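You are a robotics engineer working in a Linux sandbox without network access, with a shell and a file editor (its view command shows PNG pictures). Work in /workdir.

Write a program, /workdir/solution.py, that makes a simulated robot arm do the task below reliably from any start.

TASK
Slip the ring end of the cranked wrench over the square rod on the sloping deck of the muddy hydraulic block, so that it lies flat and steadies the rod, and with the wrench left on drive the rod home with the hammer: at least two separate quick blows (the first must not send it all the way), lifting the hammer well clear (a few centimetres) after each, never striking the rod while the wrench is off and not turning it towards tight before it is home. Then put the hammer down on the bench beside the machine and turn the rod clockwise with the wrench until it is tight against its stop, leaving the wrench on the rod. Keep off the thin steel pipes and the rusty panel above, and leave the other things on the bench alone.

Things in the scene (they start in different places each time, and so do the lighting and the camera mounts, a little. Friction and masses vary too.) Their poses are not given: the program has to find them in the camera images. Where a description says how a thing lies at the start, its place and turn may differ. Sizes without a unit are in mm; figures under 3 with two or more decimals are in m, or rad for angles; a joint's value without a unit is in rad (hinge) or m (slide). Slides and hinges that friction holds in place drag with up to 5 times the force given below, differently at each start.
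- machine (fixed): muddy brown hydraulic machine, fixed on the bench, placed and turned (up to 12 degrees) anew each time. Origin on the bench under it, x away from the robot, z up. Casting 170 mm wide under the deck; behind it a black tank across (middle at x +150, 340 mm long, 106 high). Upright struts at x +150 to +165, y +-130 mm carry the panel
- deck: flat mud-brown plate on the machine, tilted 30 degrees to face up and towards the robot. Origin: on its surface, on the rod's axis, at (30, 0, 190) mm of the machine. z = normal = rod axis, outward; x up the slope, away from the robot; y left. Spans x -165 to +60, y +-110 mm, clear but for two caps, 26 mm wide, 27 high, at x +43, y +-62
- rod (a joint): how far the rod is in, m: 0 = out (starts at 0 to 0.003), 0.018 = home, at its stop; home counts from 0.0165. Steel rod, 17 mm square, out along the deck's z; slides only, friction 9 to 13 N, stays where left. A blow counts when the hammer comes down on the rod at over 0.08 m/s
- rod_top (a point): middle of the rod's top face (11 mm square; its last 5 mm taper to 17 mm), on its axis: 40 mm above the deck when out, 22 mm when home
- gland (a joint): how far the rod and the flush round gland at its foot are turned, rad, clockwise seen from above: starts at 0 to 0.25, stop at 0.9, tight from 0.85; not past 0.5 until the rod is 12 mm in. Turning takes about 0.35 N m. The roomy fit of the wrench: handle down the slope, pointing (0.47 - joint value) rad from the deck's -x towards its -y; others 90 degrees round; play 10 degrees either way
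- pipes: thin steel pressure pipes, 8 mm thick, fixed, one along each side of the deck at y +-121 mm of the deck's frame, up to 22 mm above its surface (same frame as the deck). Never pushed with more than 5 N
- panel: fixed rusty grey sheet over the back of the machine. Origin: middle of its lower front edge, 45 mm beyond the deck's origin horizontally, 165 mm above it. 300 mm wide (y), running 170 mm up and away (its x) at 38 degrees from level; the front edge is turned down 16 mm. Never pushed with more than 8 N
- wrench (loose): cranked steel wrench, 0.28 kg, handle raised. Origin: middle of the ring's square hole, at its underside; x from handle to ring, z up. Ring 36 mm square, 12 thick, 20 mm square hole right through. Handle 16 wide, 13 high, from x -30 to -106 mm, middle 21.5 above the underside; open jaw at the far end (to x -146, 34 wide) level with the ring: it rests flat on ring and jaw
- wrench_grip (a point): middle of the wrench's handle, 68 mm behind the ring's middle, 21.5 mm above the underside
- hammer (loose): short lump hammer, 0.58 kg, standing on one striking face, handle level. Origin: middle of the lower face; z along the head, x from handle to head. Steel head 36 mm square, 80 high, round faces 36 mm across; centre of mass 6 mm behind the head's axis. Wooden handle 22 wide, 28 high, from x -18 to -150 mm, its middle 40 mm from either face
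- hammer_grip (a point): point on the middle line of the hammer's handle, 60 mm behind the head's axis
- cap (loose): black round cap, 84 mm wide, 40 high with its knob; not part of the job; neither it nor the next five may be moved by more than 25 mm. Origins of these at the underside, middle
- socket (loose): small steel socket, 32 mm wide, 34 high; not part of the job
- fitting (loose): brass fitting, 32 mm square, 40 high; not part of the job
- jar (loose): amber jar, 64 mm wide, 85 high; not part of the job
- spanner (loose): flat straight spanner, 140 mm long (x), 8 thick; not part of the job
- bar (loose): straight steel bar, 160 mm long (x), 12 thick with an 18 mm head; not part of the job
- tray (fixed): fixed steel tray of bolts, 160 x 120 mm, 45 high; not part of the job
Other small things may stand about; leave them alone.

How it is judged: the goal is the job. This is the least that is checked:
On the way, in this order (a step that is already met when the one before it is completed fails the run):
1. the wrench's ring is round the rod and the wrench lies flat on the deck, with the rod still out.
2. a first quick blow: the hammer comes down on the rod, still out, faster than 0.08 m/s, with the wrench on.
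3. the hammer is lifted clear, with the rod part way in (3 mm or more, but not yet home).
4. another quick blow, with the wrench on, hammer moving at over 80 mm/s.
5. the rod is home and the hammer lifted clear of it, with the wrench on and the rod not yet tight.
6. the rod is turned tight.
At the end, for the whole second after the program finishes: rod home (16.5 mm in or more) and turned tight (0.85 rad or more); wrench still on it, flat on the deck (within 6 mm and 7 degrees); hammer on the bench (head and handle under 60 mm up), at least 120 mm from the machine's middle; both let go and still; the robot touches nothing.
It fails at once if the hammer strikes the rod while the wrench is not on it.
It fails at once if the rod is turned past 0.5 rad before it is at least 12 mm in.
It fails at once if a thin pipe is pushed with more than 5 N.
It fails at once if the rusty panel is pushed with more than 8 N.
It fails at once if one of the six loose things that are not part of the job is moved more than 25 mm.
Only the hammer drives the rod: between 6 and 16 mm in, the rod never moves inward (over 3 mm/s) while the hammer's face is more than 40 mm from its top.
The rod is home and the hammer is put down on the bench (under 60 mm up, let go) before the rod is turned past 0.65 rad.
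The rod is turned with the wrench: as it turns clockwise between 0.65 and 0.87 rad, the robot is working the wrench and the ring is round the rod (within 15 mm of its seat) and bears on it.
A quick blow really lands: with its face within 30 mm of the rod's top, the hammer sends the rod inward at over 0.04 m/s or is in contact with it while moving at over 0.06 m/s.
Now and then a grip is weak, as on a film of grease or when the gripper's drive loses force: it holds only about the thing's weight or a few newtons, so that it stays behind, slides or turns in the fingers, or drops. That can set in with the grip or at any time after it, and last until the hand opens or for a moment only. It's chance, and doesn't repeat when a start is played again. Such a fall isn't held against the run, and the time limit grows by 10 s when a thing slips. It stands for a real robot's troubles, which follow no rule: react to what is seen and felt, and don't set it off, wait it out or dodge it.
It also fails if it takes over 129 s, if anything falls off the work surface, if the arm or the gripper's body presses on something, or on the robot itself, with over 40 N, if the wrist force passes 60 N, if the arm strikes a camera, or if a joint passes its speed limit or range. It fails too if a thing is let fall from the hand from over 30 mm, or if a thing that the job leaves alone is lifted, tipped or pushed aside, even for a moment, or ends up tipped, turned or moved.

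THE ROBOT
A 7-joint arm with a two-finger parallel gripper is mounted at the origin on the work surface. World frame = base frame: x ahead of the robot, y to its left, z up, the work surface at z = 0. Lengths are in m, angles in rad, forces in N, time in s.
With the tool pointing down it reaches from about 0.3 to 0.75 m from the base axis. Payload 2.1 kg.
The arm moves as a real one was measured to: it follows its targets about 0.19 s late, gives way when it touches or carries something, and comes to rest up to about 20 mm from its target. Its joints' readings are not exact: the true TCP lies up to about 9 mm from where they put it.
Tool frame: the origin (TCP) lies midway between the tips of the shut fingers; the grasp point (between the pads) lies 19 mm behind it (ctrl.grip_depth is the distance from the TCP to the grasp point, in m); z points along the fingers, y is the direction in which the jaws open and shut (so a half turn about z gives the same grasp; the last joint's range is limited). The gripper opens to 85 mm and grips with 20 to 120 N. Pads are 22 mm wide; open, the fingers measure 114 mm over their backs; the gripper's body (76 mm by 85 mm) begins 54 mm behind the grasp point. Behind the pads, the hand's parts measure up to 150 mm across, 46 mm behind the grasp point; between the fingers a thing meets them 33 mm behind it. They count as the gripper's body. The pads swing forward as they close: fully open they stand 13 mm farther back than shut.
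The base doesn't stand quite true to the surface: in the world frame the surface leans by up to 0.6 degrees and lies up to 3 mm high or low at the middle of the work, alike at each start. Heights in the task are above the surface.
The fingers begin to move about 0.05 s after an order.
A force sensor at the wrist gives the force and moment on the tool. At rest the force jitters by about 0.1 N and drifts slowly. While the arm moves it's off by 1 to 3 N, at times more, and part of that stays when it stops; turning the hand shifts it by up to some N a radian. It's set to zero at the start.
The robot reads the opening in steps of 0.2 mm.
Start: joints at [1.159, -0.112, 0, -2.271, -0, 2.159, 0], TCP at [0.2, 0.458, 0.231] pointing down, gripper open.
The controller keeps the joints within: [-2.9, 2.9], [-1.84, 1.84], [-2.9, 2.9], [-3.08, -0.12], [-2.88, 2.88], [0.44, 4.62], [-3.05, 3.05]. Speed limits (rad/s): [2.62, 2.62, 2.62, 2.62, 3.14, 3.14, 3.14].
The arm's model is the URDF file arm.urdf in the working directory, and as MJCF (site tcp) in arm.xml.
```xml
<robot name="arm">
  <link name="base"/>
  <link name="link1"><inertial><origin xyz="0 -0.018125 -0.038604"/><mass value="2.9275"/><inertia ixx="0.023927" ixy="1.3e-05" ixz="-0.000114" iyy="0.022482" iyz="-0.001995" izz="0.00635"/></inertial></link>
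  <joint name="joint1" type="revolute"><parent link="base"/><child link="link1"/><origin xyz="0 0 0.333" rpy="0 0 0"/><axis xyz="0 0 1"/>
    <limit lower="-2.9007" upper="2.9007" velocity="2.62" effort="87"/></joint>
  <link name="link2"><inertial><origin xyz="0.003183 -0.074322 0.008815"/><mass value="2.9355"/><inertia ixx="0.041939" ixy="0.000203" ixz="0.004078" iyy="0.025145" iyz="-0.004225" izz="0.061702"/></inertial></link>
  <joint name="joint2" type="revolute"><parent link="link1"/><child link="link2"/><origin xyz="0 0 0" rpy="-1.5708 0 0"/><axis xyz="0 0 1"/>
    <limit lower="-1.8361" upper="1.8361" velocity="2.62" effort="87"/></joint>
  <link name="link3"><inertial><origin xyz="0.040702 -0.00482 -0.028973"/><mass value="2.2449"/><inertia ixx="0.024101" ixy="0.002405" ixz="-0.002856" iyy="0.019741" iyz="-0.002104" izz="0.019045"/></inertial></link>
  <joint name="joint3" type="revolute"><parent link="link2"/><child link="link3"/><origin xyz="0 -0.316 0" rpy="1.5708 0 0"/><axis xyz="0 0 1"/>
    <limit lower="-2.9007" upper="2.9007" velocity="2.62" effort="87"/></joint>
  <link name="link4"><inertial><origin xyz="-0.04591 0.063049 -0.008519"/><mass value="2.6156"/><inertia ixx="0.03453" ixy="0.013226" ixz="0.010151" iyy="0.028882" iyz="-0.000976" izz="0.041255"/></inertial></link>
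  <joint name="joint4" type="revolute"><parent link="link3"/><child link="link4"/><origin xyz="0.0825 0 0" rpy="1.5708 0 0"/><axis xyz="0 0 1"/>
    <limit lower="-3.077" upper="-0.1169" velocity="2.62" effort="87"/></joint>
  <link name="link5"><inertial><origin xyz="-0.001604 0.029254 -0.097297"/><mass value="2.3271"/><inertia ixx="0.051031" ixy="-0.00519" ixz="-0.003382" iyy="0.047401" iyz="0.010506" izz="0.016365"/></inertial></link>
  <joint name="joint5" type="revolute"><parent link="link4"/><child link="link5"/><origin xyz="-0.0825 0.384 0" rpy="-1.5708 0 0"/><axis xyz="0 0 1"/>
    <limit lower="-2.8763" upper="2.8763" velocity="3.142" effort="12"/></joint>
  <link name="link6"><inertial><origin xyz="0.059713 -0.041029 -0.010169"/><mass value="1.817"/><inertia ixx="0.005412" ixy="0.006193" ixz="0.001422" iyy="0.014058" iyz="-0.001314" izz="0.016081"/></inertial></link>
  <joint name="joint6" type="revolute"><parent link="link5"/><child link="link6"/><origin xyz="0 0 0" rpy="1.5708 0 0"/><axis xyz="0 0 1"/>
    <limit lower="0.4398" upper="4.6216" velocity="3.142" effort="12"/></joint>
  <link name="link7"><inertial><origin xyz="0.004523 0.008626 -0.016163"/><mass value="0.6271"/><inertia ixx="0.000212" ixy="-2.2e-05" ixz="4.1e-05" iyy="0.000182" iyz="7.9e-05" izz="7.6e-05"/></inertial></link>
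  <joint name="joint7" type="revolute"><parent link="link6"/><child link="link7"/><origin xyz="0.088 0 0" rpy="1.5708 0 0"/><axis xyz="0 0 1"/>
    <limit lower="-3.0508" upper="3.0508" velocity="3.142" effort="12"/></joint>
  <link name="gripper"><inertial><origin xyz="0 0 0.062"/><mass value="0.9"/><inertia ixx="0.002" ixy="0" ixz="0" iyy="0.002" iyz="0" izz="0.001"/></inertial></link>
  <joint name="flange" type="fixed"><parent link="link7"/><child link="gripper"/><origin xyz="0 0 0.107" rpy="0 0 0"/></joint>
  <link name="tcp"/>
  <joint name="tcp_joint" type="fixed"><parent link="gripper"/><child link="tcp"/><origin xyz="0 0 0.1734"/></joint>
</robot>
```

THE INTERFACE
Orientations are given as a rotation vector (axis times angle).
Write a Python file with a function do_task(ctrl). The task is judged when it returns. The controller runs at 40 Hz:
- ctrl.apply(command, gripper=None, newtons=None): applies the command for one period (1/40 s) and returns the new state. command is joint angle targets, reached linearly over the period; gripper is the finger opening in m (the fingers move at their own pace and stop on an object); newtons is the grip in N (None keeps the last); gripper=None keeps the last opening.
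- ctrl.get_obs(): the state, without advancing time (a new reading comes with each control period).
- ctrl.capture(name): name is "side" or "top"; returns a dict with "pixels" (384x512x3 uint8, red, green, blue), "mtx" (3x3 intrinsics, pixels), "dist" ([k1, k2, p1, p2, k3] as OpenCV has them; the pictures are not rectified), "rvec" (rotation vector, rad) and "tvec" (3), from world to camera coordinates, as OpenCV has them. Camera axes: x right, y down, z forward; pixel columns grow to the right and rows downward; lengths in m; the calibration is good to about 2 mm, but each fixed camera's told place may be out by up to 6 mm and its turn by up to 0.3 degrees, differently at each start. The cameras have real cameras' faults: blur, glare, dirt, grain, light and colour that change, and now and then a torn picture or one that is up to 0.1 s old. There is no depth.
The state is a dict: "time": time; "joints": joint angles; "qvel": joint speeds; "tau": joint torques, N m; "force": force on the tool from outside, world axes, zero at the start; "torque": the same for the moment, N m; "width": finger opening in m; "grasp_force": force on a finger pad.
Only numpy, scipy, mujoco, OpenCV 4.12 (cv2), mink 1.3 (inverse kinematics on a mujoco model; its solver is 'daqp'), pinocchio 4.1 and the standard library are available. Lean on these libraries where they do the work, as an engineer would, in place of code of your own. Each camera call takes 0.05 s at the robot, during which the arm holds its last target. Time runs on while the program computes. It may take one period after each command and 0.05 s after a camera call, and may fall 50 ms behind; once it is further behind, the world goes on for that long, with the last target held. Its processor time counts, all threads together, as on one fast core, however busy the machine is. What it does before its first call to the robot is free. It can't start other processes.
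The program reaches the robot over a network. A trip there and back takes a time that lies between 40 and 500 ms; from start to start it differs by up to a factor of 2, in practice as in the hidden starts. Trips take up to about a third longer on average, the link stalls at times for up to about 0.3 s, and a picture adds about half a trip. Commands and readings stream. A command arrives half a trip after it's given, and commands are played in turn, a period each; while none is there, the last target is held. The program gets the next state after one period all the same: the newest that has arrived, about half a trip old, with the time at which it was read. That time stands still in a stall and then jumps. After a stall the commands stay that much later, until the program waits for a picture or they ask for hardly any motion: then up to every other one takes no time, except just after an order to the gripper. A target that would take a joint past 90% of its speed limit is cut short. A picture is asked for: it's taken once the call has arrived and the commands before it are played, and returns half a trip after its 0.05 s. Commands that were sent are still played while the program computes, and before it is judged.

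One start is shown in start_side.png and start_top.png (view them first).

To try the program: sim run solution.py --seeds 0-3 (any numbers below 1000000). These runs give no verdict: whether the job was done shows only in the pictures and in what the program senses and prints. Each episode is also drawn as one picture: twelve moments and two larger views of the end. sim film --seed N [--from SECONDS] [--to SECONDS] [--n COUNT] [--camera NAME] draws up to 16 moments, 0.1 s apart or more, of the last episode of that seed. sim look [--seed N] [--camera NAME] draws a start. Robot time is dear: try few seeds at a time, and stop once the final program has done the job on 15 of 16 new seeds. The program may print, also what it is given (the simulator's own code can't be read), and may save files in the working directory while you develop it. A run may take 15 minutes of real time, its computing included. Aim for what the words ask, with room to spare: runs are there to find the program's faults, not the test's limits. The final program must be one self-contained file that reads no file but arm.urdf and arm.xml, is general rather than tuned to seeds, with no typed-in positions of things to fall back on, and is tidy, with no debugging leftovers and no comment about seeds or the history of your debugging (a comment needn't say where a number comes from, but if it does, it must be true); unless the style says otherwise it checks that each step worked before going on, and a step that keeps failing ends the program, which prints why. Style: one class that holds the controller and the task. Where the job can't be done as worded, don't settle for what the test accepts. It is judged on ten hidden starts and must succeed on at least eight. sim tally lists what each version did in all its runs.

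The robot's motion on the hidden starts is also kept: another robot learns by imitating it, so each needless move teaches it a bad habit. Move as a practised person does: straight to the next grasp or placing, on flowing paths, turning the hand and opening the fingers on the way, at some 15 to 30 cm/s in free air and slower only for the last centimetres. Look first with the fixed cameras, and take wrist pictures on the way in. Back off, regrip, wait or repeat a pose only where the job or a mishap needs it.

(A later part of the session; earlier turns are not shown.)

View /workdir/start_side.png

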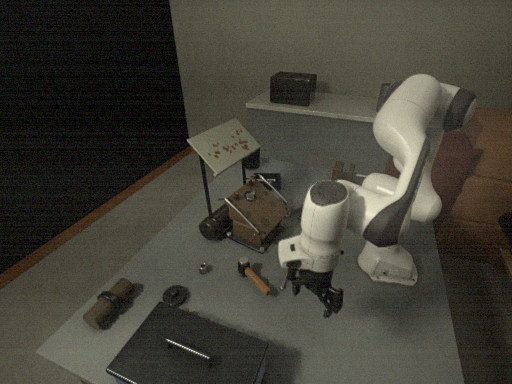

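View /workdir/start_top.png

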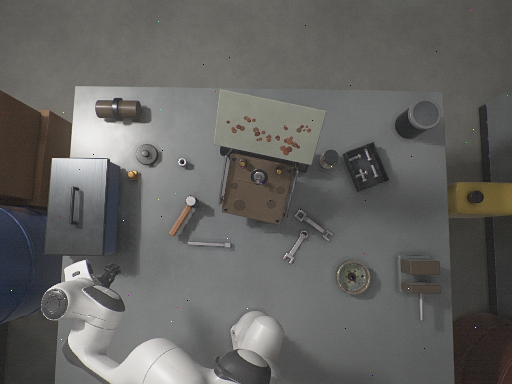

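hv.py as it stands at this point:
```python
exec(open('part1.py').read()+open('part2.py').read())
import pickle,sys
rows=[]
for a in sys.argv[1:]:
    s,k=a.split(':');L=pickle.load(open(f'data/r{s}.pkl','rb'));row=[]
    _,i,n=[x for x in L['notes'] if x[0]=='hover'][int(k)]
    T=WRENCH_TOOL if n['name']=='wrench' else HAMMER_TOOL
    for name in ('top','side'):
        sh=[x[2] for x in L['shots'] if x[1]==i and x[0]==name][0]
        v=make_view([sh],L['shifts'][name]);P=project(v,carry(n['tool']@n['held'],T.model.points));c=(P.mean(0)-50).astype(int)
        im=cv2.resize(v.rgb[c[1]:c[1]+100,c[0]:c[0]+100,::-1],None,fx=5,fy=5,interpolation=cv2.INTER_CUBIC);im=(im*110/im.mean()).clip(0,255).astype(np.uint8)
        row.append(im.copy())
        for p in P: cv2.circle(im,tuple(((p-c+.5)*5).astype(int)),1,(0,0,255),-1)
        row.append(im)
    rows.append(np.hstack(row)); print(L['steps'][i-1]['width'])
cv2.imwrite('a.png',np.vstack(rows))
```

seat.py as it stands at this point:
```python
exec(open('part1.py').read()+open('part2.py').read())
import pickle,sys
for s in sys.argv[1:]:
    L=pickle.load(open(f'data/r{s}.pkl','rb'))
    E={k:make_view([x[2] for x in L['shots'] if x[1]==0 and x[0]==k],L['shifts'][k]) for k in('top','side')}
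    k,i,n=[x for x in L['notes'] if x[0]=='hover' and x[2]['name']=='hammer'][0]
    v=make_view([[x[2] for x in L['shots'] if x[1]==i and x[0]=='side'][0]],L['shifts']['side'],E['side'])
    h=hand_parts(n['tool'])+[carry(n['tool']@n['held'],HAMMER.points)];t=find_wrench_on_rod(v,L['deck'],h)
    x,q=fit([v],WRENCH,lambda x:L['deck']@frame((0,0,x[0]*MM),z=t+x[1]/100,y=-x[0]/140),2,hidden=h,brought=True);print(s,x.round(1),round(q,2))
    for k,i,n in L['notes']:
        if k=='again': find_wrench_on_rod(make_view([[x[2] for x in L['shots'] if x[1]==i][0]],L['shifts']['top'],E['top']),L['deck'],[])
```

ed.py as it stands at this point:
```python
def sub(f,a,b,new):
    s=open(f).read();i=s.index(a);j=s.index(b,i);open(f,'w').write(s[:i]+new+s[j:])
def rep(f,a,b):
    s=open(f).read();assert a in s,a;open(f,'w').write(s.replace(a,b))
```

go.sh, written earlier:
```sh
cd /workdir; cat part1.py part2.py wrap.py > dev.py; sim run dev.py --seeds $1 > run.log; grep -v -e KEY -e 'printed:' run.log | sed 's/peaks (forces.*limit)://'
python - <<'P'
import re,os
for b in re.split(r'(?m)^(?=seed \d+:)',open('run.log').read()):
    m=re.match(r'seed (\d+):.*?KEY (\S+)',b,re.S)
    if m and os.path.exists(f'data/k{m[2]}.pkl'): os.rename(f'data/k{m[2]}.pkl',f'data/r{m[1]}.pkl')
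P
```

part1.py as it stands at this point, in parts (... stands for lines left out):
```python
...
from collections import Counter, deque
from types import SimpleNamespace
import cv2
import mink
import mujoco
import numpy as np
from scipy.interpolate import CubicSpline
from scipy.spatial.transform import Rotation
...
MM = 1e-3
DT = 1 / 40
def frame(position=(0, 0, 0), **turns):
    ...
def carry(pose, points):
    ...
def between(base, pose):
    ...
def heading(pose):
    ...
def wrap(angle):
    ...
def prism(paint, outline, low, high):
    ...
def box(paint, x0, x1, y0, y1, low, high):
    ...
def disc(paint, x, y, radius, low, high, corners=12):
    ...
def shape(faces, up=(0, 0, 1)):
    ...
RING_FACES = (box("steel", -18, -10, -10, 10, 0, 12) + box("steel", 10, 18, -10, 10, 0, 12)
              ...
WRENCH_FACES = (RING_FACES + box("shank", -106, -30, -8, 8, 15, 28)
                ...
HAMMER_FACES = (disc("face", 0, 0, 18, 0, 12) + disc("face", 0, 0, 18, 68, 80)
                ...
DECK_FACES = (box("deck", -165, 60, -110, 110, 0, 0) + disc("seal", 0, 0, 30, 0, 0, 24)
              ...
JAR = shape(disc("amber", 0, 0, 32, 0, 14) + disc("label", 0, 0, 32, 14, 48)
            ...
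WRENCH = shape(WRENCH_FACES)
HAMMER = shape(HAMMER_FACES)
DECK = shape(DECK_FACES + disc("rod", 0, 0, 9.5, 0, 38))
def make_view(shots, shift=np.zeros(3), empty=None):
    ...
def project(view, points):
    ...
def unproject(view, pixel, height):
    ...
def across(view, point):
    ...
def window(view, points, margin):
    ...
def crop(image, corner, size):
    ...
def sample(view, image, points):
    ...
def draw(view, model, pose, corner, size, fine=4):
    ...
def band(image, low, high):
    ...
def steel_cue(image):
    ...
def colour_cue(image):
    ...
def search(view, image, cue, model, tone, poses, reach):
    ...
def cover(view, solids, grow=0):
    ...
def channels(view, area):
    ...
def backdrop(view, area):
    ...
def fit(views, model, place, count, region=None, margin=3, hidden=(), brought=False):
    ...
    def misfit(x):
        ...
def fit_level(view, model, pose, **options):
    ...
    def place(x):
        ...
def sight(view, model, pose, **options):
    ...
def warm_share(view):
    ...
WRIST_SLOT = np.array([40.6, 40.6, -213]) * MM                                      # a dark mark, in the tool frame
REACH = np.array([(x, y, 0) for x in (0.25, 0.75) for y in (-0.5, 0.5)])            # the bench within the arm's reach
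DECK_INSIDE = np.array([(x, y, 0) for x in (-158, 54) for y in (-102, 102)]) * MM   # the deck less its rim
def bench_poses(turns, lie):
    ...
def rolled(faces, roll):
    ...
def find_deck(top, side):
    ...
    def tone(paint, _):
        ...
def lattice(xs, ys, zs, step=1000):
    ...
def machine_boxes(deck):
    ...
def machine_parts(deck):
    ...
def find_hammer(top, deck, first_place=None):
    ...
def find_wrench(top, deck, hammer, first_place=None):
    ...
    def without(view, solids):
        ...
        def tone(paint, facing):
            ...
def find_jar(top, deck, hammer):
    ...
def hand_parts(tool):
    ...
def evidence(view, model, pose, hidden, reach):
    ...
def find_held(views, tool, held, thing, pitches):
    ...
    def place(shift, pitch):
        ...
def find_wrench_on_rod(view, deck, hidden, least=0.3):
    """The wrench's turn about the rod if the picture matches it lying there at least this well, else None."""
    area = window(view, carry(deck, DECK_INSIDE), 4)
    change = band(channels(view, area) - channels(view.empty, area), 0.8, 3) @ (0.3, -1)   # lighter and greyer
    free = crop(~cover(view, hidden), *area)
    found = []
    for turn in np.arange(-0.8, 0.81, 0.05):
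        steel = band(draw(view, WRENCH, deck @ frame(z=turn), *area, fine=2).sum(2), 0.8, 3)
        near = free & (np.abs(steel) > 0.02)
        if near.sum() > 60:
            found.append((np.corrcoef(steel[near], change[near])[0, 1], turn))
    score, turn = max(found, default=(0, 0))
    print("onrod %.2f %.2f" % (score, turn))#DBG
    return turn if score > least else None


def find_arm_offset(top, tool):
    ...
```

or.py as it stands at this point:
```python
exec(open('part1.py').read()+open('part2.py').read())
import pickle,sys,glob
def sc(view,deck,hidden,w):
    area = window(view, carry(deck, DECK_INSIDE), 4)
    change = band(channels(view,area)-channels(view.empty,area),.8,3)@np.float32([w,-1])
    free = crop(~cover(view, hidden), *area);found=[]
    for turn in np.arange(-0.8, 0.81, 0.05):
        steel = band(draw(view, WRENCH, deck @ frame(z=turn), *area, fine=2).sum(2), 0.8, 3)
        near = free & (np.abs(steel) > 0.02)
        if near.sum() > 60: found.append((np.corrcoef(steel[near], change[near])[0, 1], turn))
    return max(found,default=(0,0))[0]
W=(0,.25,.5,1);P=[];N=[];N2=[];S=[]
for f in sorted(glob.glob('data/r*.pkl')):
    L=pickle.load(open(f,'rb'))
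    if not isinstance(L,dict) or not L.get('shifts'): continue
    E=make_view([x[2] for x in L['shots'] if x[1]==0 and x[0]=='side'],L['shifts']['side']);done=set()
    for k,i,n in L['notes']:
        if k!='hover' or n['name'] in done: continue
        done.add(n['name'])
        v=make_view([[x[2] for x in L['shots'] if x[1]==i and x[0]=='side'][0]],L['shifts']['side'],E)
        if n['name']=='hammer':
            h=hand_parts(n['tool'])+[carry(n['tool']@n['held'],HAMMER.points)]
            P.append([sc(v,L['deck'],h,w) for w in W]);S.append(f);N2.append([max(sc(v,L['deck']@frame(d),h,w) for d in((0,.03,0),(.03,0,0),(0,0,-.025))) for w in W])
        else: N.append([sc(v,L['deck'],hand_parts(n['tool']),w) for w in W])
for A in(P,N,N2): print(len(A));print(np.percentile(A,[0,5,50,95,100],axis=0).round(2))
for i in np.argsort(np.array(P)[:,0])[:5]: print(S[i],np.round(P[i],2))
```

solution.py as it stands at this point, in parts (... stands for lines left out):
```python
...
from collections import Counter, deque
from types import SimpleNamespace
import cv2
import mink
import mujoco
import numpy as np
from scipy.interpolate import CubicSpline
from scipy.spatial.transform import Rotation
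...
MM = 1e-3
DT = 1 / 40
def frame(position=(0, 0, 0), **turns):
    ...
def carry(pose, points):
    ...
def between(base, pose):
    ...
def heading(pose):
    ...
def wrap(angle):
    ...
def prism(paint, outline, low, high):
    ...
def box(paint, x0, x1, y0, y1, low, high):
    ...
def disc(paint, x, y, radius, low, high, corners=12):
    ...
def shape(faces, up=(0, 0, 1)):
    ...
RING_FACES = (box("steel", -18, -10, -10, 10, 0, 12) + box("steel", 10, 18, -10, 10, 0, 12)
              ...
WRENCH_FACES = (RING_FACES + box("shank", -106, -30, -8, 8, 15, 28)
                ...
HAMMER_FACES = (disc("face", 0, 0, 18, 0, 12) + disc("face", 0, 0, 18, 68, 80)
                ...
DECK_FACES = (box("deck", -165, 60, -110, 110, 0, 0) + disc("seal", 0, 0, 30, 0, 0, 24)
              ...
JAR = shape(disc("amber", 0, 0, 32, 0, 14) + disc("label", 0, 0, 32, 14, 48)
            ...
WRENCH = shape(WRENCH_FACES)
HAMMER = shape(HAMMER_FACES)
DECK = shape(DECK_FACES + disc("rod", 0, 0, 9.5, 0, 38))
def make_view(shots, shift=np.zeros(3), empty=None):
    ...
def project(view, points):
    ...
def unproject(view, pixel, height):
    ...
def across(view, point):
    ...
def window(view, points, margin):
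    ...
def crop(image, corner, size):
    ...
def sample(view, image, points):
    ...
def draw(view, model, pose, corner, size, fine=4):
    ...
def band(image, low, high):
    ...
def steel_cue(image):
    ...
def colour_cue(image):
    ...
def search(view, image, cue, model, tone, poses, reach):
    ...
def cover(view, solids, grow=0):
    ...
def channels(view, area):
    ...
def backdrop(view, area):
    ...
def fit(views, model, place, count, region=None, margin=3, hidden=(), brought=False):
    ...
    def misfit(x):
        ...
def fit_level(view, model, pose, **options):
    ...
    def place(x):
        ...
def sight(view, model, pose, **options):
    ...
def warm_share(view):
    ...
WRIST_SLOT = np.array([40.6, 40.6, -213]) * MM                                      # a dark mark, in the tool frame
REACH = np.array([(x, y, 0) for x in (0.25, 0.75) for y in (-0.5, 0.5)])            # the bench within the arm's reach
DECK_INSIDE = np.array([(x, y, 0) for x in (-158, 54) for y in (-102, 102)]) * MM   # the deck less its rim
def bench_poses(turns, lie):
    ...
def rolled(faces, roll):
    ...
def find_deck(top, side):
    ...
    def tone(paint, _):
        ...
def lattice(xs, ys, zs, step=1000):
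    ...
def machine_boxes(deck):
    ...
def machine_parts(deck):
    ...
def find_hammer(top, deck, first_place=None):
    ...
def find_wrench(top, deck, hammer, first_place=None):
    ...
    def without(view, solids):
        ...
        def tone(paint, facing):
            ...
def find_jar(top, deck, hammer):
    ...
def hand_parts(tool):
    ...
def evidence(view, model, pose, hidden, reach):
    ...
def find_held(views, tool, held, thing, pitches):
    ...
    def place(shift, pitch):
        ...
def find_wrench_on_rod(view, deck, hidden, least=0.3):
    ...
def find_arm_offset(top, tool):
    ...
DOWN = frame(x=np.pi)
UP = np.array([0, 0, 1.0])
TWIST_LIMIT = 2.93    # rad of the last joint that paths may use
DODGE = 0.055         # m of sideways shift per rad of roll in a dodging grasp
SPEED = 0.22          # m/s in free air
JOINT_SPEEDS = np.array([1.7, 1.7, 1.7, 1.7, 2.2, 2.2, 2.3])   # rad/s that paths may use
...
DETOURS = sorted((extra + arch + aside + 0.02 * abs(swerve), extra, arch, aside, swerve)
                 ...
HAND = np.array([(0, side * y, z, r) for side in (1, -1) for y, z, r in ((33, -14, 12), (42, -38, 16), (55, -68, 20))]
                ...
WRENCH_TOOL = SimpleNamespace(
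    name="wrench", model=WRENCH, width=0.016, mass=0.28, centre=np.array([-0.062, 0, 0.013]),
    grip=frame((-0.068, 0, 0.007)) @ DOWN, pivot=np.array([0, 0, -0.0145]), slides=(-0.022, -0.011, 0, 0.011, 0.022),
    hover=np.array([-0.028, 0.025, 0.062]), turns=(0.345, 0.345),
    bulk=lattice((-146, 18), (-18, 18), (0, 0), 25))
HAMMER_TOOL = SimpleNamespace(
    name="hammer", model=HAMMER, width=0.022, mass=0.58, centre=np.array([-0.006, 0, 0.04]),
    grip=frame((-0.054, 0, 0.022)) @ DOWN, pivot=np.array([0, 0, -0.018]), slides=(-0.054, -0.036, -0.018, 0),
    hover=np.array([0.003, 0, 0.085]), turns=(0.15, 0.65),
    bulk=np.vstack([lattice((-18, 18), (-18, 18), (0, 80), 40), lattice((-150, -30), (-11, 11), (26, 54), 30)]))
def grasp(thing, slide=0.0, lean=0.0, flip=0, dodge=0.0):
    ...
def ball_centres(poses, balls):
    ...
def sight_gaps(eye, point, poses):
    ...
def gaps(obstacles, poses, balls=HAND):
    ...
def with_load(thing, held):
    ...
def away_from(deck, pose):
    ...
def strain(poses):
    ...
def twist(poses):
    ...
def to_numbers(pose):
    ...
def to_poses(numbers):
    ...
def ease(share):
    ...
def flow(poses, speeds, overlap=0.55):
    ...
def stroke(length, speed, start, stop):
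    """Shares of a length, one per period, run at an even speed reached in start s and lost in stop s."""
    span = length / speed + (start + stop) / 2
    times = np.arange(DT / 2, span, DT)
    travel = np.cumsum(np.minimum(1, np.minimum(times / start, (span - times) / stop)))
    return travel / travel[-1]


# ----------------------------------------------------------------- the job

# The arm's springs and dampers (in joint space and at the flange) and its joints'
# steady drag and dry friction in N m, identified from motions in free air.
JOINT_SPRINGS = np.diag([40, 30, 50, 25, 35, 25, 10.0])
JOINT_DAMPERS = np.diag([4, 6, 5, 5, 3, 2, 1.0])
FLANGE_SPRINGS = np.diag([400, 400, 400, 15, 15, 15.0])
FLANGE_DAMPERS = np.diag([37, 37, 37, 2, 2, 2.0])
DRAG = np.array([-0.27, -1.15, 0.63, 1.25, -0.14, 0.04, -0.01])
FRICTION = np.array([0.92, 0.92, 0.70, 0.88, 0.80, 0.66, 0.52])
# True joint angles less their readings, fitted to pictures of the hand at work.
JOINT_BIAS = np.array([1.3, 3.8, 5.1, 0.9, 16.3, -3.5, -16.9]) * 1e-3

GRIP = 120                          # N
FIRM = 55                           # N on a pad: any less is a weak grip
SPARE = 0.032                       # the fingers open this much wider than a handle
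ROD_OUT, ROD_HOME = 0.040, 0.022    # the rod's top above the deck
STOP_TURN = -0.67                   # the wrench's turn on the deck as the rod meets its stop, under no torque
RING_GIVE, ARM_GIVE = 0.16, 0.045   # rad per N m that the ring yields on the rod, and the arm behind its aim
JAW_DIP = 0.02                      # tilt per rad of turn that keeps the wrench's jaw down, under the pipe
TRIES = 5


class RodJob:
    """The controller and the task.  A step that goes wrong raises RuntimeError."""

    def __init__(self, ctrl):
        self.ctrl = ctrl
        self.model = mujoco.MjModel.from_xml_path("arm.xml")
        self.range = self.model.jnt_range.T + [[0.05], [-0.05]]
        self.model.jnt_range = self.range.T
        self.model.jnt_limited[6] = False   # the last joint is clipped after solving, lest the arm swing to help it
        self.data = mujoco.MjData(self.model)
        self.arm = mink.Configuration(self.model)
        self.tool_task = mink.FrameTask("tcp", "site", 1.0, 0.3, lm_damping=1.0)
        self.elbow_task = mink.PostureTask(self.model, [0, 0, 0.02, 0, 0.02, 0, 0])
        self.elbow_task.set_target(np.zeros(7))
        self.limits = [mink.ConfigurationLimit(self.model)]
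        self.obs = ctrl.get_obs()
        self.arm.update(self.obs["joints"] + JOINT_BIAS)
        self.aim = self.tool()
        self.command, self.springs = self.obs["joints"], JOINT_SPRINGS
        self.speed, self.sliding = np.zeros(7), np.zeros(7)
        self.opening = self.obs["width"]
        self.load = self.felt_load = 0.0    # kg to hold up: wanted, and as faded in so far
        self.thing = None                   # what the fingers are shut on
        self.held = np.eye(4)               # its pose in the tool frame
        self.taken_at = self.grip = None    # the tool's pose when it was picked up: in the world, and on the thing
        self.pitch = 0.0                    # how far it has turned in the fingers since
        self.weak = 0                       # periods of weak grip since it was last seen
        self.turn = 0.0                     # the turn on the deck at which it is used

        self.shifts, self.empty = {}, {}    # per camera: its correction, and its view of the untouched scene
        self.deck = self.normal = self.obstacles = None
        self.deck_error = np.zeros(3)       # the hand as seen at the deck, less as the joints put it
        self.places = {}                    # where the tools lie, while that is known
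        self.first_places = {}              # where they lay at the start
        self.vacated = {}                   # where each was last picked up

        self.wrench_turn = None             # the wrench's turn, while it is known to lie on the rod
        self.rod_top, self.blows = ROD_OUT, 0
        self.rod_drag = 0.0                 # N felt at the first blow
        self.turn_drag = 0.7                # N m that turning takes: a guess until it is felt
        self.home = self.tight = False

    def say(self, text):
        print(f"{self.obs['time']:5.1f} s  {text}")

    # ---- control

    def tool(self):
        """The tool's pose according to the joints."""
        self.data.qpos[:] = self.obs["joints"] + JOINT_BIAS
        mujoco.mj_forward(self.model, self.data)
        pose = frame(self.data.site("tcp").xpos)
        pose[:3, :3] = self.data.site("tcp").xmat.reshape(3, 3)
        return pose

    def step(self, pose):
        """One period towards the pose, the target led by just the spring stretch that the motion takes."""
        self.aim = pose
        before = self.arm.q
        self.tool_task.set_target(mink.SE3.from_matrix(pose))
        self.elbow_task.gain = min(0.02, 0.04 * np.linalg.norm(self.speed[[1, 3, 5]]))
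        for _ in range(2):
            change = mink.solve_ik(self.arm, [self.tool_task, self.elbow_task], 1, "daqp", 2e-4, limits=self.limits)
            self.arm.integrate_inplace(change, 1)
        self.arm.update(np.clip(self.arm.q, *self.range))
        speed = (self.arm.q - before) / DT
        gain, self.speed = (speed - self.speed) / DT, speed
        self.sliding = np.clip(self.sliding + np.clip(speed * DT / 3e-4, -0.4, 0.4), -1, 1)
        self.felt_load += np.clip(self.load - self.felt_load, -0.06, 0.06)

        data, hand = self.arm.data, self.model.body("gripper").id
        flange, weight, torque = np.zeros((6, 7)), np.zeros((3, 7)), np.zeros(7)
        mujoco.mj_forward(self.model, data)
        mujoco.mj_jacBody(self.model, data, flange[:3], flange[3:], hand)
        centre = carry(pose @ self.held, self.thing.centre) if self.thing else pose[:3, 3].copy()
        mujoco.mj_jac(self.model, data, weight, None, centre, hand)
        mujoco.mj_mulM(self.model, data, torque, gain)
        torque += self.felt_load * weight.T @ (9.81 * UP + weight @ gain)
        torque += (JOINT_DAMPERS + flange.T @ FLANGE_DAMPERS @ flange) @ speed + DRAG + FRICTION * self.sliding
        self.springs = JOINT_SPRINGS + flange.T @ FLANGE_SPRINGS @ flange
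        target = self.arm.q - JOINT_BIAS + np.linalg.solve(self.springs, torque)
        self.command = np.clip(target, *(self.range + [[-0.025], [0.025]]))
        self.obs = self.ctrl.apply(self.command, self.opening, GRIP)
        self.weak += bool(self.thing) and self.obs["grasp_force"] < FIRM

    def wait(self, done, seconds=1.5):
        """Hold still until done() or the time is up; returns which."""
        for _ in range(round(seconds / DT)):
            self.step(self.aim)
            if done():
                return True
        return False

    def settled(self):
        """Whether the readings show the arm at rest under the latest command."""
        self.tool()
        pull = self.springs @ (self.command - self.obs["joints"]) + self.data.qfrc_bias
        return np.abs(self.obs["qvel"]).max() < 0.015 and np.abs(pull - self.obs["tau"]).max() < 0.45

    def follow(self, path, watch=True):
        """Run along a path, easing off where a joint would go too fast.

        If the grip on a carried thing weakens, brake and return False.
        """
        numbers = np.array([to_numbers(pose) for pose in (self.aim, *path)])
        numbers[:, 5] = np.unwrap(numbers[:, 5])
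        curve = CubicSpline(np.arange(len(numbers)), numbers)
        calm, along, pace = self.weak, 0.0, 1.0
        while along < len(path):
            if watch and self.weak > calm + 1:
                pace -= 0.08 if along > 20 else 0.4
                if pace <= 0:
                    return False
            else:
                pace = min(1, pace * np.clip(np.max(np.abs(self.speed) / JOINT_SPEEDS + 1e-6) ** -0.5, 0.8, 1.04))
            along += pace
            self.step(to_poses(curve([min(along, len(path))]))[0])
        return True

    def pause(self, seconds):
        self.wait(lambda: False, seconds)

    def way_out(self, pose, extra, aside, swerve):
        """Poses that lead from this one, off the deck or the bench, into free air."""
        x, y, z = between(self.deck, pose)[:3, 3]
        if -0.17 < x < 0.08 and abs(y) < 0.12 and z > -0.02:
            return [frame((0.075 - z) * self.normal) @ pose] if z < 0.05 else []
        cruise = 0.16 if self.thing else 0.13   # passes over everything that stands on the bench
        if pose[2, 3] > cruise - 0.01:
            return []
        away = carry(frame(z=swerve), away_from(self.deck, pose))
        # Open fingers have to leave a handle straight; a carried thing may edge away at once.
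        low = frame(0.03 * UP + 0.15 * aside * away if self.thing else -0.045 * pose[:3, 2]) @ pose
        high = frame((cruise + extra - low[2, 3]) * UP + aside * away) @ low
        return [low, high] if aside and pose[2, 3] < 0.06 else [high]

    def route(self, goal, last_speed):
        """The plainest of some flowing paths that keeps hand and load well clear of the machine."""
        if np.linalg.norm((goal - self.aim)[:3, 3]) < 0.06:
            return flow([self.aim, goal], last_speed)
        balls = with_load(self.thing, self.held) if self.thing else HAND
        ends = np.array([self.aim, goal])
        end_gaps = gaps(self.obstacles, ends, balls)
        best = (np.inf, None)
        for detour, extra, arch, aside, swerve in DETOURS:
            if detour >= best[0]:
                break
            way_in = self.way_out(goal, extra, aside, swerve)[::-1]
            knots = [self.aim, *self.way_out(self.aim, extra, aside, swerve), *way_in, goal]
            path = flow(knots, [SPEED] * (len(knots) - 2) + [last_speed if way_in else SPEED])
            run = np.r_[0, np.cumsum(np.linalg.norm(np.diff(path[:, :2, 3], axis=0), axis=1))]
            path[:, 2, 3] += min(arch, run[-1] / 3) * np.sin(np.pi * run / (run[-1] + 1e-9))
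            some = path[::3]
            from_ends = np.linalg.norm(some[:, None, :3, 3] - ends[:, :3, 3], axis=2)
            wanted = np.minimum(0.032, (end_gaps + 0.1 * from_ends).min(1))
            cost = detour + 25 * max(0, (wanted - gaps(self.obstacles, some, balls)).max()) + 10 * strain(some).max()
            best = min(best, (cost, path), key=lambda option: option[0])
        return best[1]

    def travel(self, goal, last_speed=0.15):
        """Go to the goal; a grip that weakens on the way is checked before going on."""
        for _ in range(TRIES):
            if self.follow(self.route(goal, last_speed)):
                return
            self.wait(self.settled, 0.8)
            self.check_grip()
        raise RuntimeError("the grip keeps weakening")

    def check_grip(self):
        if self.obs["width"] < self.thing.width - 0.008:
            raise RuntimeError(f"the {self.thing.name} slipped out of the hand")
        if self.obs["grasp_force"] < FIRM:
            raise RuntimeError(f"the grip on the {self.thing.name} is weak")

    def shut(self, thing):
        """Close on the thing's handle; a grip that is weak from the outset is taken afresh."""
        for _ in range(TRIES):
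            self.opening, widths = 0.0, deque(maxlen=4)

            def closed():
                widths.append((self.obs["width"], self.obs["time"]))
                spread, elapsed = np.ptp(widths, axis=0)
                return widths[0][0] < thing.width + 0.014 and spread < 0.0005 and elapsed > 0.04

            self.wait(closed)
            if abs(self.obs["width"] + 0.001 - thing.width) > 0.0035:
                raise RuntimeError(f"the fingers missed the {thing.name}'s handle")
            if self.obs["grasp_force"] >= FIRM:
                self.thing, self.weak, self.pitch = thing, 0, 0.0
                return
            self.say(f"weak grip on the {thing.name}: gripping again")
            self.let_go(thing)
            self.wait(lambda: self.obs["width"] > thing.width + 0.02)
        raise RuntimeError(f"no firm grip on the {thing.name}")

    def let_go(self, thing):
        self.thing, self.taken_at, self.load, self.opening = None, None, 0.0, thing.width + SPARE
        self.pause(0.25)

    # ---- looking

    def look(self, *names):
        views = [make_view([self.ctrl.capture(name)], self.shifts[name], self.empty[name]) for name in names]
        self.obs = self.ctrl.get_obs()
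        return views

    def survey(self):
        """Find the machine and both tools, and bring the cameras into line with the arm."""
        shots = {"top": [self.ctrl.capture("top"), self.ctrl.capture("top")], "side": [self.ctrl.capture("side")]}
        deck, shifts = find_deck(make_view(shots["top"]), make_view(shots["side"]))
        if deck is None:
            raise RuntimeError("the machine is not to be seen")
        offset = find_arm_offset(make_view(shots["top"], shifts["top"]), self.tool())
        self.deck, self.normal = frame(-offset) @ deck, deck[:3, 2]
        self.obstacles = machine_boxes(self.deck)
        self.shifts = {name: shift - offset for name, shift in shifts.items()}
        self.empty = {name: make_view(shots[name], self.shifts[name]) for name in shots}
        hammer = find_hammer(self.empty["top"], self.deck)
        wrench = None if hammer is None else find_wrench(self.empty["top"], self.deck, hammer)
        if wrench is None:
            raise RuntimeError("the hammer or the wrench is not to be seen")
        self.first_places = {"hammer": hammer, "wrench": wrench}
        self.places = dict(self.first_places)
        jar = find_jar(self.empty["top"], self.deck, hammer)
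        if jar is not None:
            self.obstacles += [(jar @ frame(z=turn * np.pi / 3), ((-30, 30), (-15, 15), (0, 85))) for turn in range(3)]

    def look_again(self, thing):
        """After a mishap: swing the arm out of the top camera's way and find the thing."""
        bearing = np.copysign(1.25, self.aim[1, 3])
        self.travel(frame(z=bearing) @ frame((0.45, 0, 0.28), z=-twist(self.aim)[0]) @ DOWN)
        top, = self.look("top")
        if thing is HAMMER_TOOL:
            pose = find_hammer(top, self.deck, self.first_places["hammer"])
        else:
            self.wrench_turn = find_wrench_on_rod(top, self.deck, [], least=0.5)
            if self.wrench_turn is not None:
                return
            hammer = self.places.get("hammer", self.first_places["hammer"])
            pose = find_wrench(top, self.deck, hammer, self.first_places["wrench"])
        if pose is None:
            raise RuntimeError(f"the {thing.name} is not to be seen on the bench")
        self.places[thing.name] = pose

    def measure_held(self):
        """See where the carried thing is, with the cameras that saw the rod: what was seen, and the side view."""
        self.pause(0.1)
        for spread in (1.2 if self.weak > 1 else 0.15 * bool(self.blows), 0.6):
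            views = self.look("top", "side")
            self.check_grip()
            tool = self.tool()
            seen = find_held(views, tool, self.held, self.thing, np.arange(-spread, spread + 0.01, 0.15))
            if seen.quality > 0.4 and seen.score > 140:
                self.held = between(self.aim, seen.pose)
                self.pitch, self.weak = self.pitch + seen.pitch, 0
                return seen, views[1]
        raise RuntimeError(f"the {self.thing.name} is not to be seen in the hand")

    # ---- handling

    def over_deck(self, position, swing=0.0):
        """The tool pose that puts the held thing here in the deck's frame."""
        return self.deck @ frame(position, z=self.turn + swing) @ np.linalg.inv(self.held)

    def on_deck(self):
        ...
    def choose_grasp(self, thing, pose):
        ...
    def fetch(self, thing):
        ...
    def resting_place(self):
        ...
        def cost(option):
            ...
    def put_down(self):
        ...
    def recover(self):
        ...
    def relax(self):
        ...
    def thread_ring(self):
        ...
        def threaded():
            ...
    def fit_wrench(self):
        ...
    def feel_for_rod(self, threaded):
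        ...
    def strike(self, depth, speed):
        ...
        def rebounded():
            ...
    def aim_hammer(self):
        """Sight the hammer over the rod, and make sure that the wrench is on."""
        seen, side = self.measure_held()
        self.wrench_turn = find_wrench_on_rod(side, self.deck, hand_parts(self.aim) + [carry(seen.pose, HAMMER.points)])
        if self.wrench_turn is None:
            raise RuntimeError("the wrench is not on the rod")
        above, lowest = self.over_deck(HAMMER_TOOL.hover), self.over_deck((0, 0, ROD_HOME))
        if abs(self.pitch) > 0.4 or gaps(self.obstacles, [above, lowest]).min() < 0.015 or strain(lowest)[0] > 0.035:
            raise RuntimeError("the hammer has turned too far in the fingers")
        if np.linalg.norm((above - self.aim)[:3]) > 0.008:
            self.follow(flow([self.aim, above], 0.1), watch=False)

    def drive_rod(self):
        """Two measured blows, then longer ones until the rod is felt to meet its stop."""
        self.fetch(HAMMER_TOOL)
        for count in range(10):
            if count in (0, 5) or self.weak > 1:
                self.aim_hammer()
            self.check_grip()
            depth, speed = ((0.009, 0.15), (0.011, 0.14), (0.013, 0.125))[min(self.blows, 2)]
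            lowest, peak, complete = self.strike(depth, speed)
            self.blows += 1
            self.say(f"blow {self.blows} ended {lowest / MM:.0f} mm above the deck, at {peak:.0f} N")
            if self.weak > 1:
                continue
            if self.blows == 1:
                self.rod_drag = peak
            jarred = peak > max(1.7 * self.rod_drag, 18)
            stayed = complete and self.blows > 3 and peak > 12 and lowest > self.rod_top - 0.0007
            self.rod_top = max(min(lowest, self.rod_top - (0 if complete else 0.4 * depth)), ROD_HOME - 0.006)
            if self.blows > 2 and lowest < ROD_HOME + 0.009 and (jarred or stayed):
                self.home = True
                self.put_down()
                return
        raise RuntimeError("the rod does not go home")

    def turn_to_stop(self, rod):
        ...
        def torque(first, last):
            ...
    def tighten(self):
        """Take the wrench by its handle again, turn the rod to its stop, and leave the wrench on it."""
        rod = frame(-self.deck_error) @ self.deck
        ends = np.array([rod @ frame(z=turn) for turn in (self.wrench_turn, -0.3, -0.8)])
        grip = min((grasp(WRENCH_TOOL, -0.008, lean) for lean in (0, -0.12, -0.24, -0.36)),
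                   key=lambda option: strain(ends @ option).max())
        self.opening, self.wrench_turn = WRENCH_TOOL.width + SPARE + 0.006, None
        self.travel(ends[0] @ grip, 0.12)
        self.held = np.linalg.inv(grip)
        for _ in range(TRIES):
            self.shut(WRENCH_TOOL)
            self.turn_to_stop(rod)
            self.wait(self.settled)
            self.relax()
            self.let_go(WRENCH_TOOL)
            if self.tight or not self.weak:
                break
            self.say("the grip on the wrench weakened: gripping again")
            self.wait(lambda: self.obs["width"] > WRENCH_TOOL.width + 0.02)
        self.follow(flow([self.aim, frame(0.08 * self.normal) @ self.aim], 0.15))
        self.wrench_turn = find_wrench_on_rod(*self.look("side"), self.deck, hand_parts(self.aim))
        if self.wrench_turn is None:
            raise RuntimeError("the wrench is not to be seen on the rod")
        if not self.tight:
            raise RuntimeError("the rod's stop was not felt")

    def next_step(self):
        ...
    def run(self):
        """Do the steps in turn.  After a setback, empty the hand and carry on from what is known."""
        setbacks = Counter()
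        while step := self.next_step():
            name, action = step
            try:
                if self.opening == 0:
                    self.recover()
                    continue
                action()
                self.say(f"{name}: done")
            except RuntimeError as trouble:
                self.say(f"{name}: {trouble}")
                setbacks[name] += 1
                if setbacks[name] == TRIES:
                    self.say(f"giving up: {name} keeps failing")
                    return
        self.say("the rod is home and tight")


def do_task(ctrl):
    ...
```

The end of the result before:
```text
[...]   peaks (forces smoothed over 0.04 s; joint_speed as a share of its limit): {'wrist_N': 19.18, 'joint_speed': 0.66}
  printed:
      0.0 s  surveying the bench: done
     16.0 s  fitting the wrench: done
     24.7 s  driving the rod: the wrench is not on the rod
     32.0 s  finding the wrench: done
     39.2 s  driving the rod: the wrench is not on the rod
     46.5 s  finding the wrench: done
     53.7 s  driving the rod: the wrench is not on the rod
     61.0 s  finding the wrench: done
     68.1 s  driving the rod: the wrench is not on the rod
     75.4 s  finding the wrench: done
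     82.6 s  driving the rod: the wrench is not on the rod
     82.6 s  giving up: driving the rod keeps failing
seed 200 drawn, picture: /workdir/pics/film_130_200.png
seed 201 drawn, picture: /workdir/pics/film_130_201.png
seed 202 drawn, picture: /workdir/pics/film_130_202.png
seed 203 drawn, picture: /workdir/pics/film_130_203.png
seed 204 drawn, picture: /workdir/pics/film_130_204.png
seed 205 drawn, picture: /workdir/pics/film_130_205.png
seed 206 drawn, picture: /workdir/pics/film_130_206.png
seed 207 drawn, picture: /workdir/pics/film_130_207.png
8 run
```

```bash
cd /workdir && sed -i 's/if setbacks\[name\] == TRIES:/if setbacks[name] == 1:/' part2.py && bash go.sh 207; sed -i 's/if setbacks\[name\] == 1:/if setbacks[name] == TRIES:/' part2.py; python hv.py 207:0 207:1; python seat.py 207
```

View /workdir/a.png

```text
seed 207: ran (42.87 s, 1.15 s of it while the program computed)
   {'wrist_N': 28.05, 'joint_speed': 0.66}
    D 0.36
    H [0.89, 0.65]
    W [0.78, 0.62]
    J 0.69 0.29 [ 0.68 -0.3 ]
    deck [ 0.56 -0.07] offset [-4.1  2.7  0. ]
      0.0 s  surveying the bench: done
    grasp [0. 0. 0. 0.] 0.064 0.0 -1.83 view 0.062
    wrench t11.9 [-1.8 -0.8  2.6] p 0.00 q 0.47 s 207 [-0.9  0.6 -0.7] 0
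    seat [ 0.2 -0.8 -1. ] [-4.9  0.8  8.6]
     15.8 s  fitting the wrench: done
    grasp [0. 0. 0. 0.] 0.262 0.0 -0.73 view 0.055
    hammer t24.5 [ 1.9 -3.1 -2.7] p 0.00 q 0.59 s 226 [-0.5  0.2  0.6] 0
    onrod 0.36 0.25
    blow t26.0 to 31.0: 35.4 12 N gap 0.09
     26.0 s  blow 1 ended 35 mm above the deck, at 12 N
    blow t27.3 to 24.4: 27.4 9 N gap 0.05
     27.3 s  blow 2 ended 27 mm above the deck, at 9 N
    blow t28.7 to 14.4: 23.7 43 N gap 0.09
     28.7 s  blow 3 ended 24 mm above the deck, at 43 N
    down [-1.  -0.1  0.8] [ 0.7 -0.2 -1.4]
     32.5 s  driving the rod: done
     38.6 s  the stop is felt with the wrench at -0.84 rad
    turn t38.6 -0.840 aim -0.911 run 0.96 stop -0.824
    onrod 0.18 -0.15
     41.3 s  tightening the rod: the wrench is not to be seen on the rod
     41.3 s  giving up: tightening the rod keeps failing
1 run
0.013098
0.020424
onrod 0.36 0.25
207 [-2. -7.] 0.37
```

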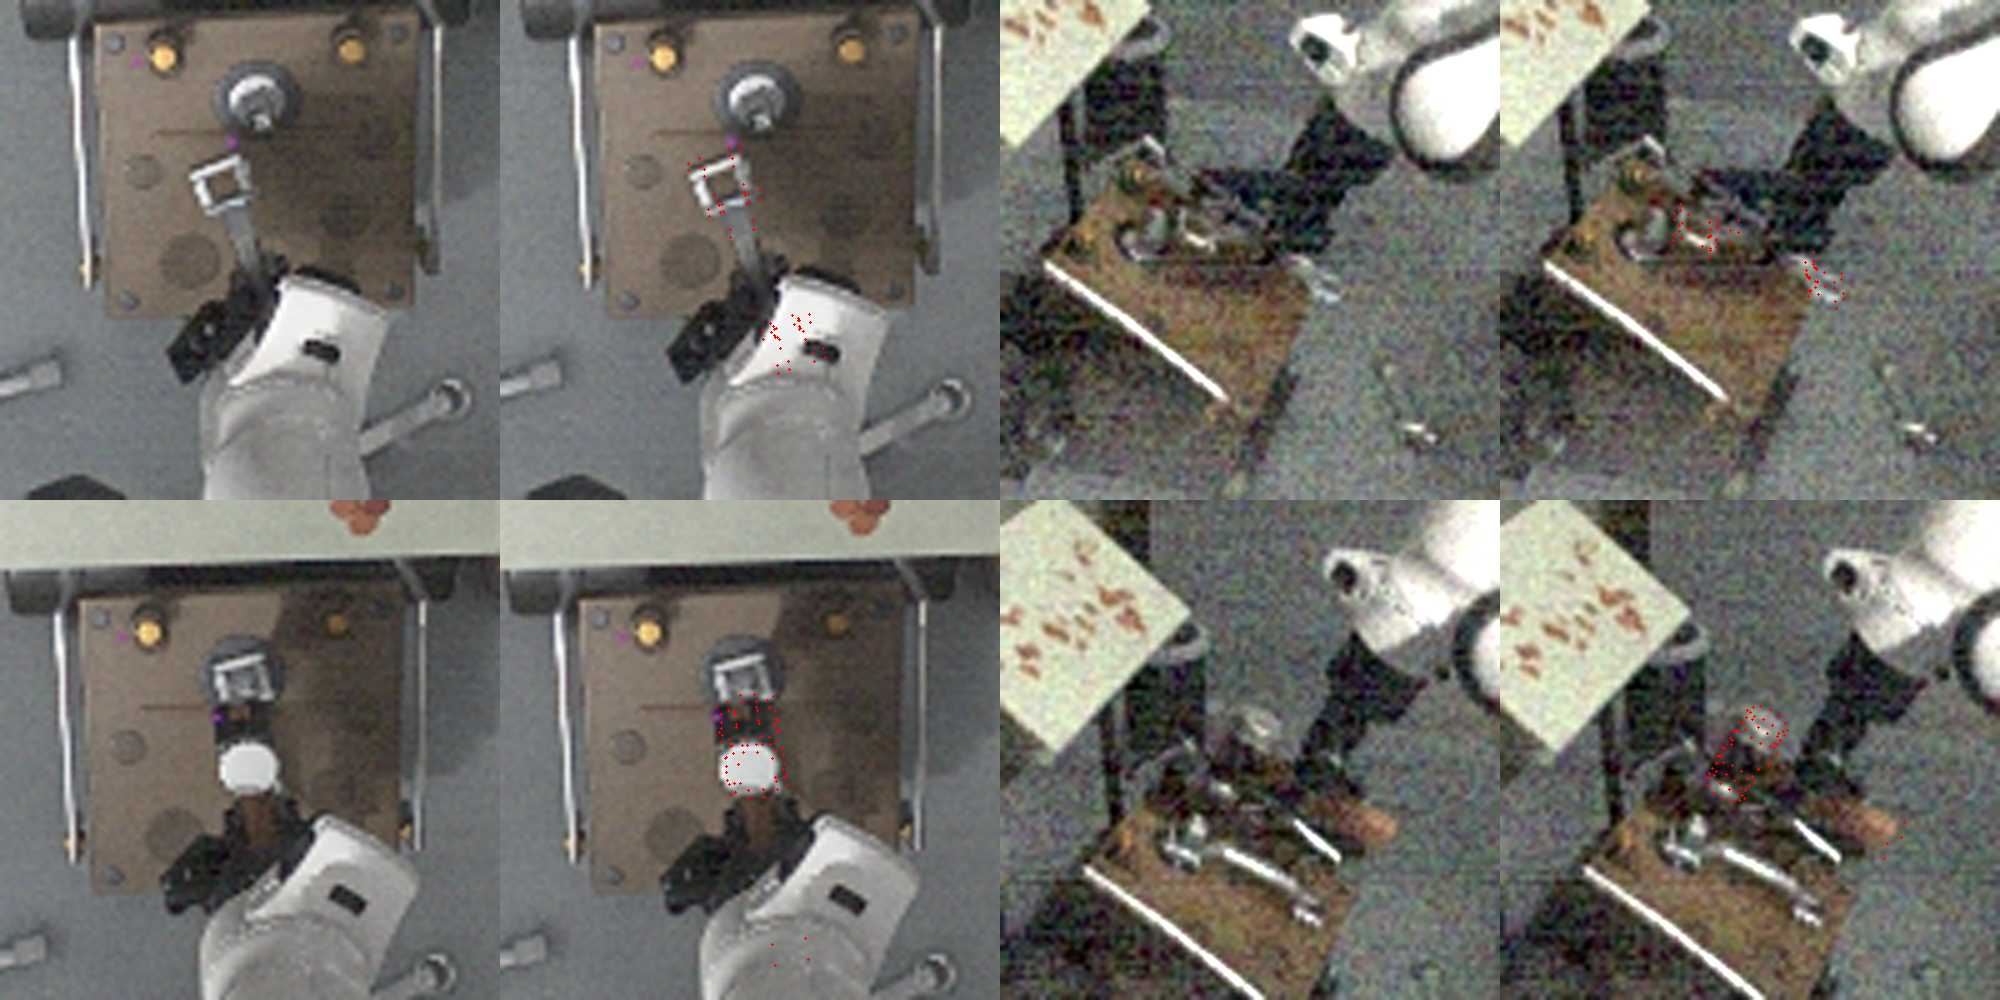

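```bash
cd /workdir && python - <<'P'
from ed import *
f='part1.py'
rep(f,"change = band(channels(view, area) - channels(view.empty, area), 0.8, 3) @ (0.3, -1)   # lighter and greyer",
"""# Steel is lighter and greyer than the deck; which of the two shows better depends on the light.
    change = band(channels(view, area) - channels(view.empty, area), 0.8, 3) @ [(0, 0.5, 1), (-1, -1, -0.25)]""")
rep(f,"found.append((np.corrcoef(steel[near], change[near])[0, 1], turn))","found.append((np.corrcoef(steel[near], change[near].T)[0, 1:].max(), turn))")
f='part2.py'
sub(f,"    def look(self, *names):","    def survey",'''    def look(self, name, count=1):
        view = make_view([self.ctrl.capture(name) for _ in range(count)], self.shifts[name], self.empty[name])
        self.obs = self.ctrl.get_obs()
        return view

''')
rep(f,'''shots = {"top": [self.ctrl.capture("top"), self.ctrl.capture("top")], "side": [self.ctrl.capture("side")]}''',
'''shots = {name: [self.ctrl.capture(name) for _ in range(2)] for name in ("top", "side")}''')
rep(f,'top, = self.look("top")','top = self.look("top", 2)')
rep(f,'''            if self.wrench_turn is not None:
                return
''','''            self.wrench_sure = self.wrench_turn is not None
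            if self.wrench_sure:
                return
''')
rep(f,'''        for spread in (1.2 if self.weak > 1 else 0.15 * bool(self.blows), 0.6):
            views = self.look("top", "side")
''','''        for spread, count in ((1.2 if self.weak > 1 else 0.15 * bool(self.blows), 1), (0.6, 3)):
            views = [self.look("top", count), self.look("side", count)]
''')
rep(f,'''    # ---- handling
''','''    def check_wrench(self, side, hidden):
        """Make sure that the wrench lies on the rod; a poor picture is backed by more, or by an earlier clear one."""
        turn = find_wrench_on_rod(side, self.deck, hidden)
        if turn is None:
            turn = find_wrench_on_rod(self.look("side", 4), self.deck, hidden)
        if turn is not None or not self.wrench_sure:
            self.wrench_turn = turn
        if self.wrench_turn is None:
            raise RuntimeError("the wrench is not to be seen on the rod")

    # ---- handling
''')
sub(f,"        self.wrench_turn = find_wrench_on_rod(side, self.deck, hand_parts","        above, lowest","        self.check_wrench(side, hand_parts(self.aim) + [carry(seen.pose, HAMMER.points)])\n")
sub(f,'        self.wrench_turn = find_wrench_on_rod(*self.look',"        if not self.tight:",'        self.check_wrench(self.look("side"), hand_parts(self.aim))\n')
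rep(f,"        self.opening, self.wrench_turn = WRENCH_TOOL.width + SPARE + 0.006, None\n","        self.wrench_turn, self.wrench_sure = None, False\n        self.opening = WRENCH_TOOL.width + SPARE + 0.006\n")
rep(f,"        self.rod_top, self.blows = ROD_OUT, 0\n","        self.wrench_sure = False            # whether it was seen there with the arm out of the way\n        self.rod_top, self.blows = ROD_OUT, 0\n")
rep(f,"lowest < ROD_HOME + 0.009","lowest < ROD_HOME + 0.011")
P
grep -n "== TRIES" part2.py
cat > or2.py <<'P'
exec(open('part1.py').read()+open('part2.py').read())
import pickle,sys,glob,io,contextlib
def sc(*a):
    b=io.StringIO()
    with contextlib.redirect_stdout(b): find_wrench_on_rod(*a)
    return [float(x) for x in b.getvalue().split()[1:]]
P=[];N=[];F=[]
for f in sorted(glob.glob('data/r*.pkl')):
    L=pickle.load(open(f,'rb'))
    if not isinstance(L,dict) or not L.get('shifts'): continue
    E=make_view([x[2] for x in L['shots'] if x[1]==0 and x[0]=='side'],L['shifts']['side'])
    H=[x for x in L['notes'] if x[0]=='hover' and x[2]['name']=='hammer']
    if not H: continue
    k,i,n=H[0]
    v=make_view([[x[2] for x in L['shots'] if x[1]==i and x[0]=='side'][0]],L['shifts']['side'],E)
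    P.append(sc(v,L['deck'],hand_parts(n['tool'])+[carry(n['tool']@n['held'],HAMMER.points)]))
    T=[x[2] for x in L['shots'] if x[1]==0 and x[0]=='top'];N.append(sc(make_view(T[:1],L['shifts']['top'],make_view(T[1:],L['shifts']['top'])),L['deck'],[]))
    if L['shots'][-1][1]==len(L['steps']) and L['shots'][-1][0]=='side': F.append(sc(make_view([L['shots'][-1][2]],L['shifts']['side'],E),L['deck'],hand_parts(L['steps'][-1]['aim'])))
for A in(P,F,N): print(len(A));print(np.percentile(A,[0,5,50,95,100],axis=0).round(2).T)
P
python or2.py; bash go.sh 207,114 | grep -v -e '^ *[HWJD] '
```

```text
739:                if setbacks[name] == TRIES:
42
[[0.47 0.57 0.75 0.79 0.81]
 [0.15 0.15 0.25 0.35 0.35]]
39
[[ 0.31  0.6   0.76  0.8   0.82]
 [-0.25 -0.2  -0.2  -0.13  0.2 ]]
42
[[-0.02  0.04  0.12  0.21  0.22]
 [-0.8  -0.74 -0.05  0.7   0.75]]
seed 207: ran (46.28 s, 1.43 s of it while the program computed)
   {'wrist_N': 17.2, 'joint_speed': 0.66}
    deck [ 0.56 -0.07] offset [-3.8  2.4  0. ]
      0.0 s  surveying the bench: done
    grasp [0. 0. 0. 0.] 0.064 0.0 -1.83 view 0.062
    wrench t13.4 [-0.1 -0.   0.2] p -0.01 q 0.59 s 200 [-0.4  0.5 -1.3] 18
    seat [ 2.9 -1.5  4.7] [-6.3  1.1 16.1]
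     17.7 s  fitting the wrench: done
    grasp [0. 0. 0. 0.] 0.263 0.0 -0.73 view 0.055
    hammer t26.2 [ 1.9 -3.1 11.9] p 0.00 q 0.56 s 208 [-0.5  0.2  0.5] 0
    onrod 0.52 0.35
    blow t28.1 to 31.0: 35.8 8 N gap 0.14
     28.1 s  blow 1 ended 36 mm above the deck, at 8 N
    blow t29.4 to 24.8: 30.4 9 N gap 0.03
     29.4 s  blow 2 ended 30 mm above the deck, at 9 N
    blow t30.9 to 17.4: 24.9 9 N gap 0.04
     30.9 s  blow 3 ended 25 mm above the deck, at 9 N
    blow t32.4 to 11.9: 22.4 25 N gap 0.06
     32.4 s  blow 4 ended 22 mm above the deck, at 25 N
    down [-2.7  0.4  7.8] [ 4.4 -2.  12.1]
     36.2 s  driving the rod: done
     42.0 s  the stop is felt with the wrench at -0.84 rad
    turn t42.0 -0.835 aim -0.904 run 1.02 stop -0.832
    onrod 0.42 -0.20
     44.7 s  tightening the rod: done
     44.7 s  the rod is home and tight
seed 114: ran (41.34 s, 1.24 s of it while the program computed)
   {'wrist_N': 21.64, 'joint_speed': 0.65}
    deck [0.61 0.08] offset [-2.3 -5.4 -0. ]
      0.0 s  surveying the bench: done
    grasp [0.  0.  1.  0.3] 0.024 0.0 -2.53 view 0.06
    wrench t10.4 [-4.8  0.1 -5.3] p 0.00 q 0.75 s 378 [-1.  -0.7 -1.4] 0
    seat [1.3 3.8 5.1] [-4.   1.7  5.2]
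     14.2 s  fitting the wrench: done
    grasp [0. 0. 0. 0.] 0.2 0.0 -2.4 view 0.049
    hammer t22.7 [-0.6  1.1 -0.9] p 0.00 q 0.79 s 377 [-0.4  0.   0.1] 0
    onrod 0.50 0.20
    blow t24.0 to 31.0: 34.9 8 N gap 0.04
     24.0 s  blow 1 ended 35 mm above the deck, at 8 N
    blow t25.4 to 23.9: 27.5 9 N gap 0.04
     25.4 s  blow 2 ended 27 mm above the deck, at 9 N
    blow t27.0 to 14.5: 23.0 32 N gap 0.25
     27.0 s  blow 3 ended 23 mm above the deck, at 32 N
    down [-1.4  0.3  1.7] [ 2.3 -1.7  1.3]
     30.7 s  driving the rod: done
     37.2 s  the stop is felt with the wrench at -0.85 rad
    turn t37.2 -0.854 aim -0.931 run 1.09 stop -0.845
    onrod 0.75 -0.20
     39.8 s  tightening the rod: done
     39.8 s  the rod is home and tight
2 run
```

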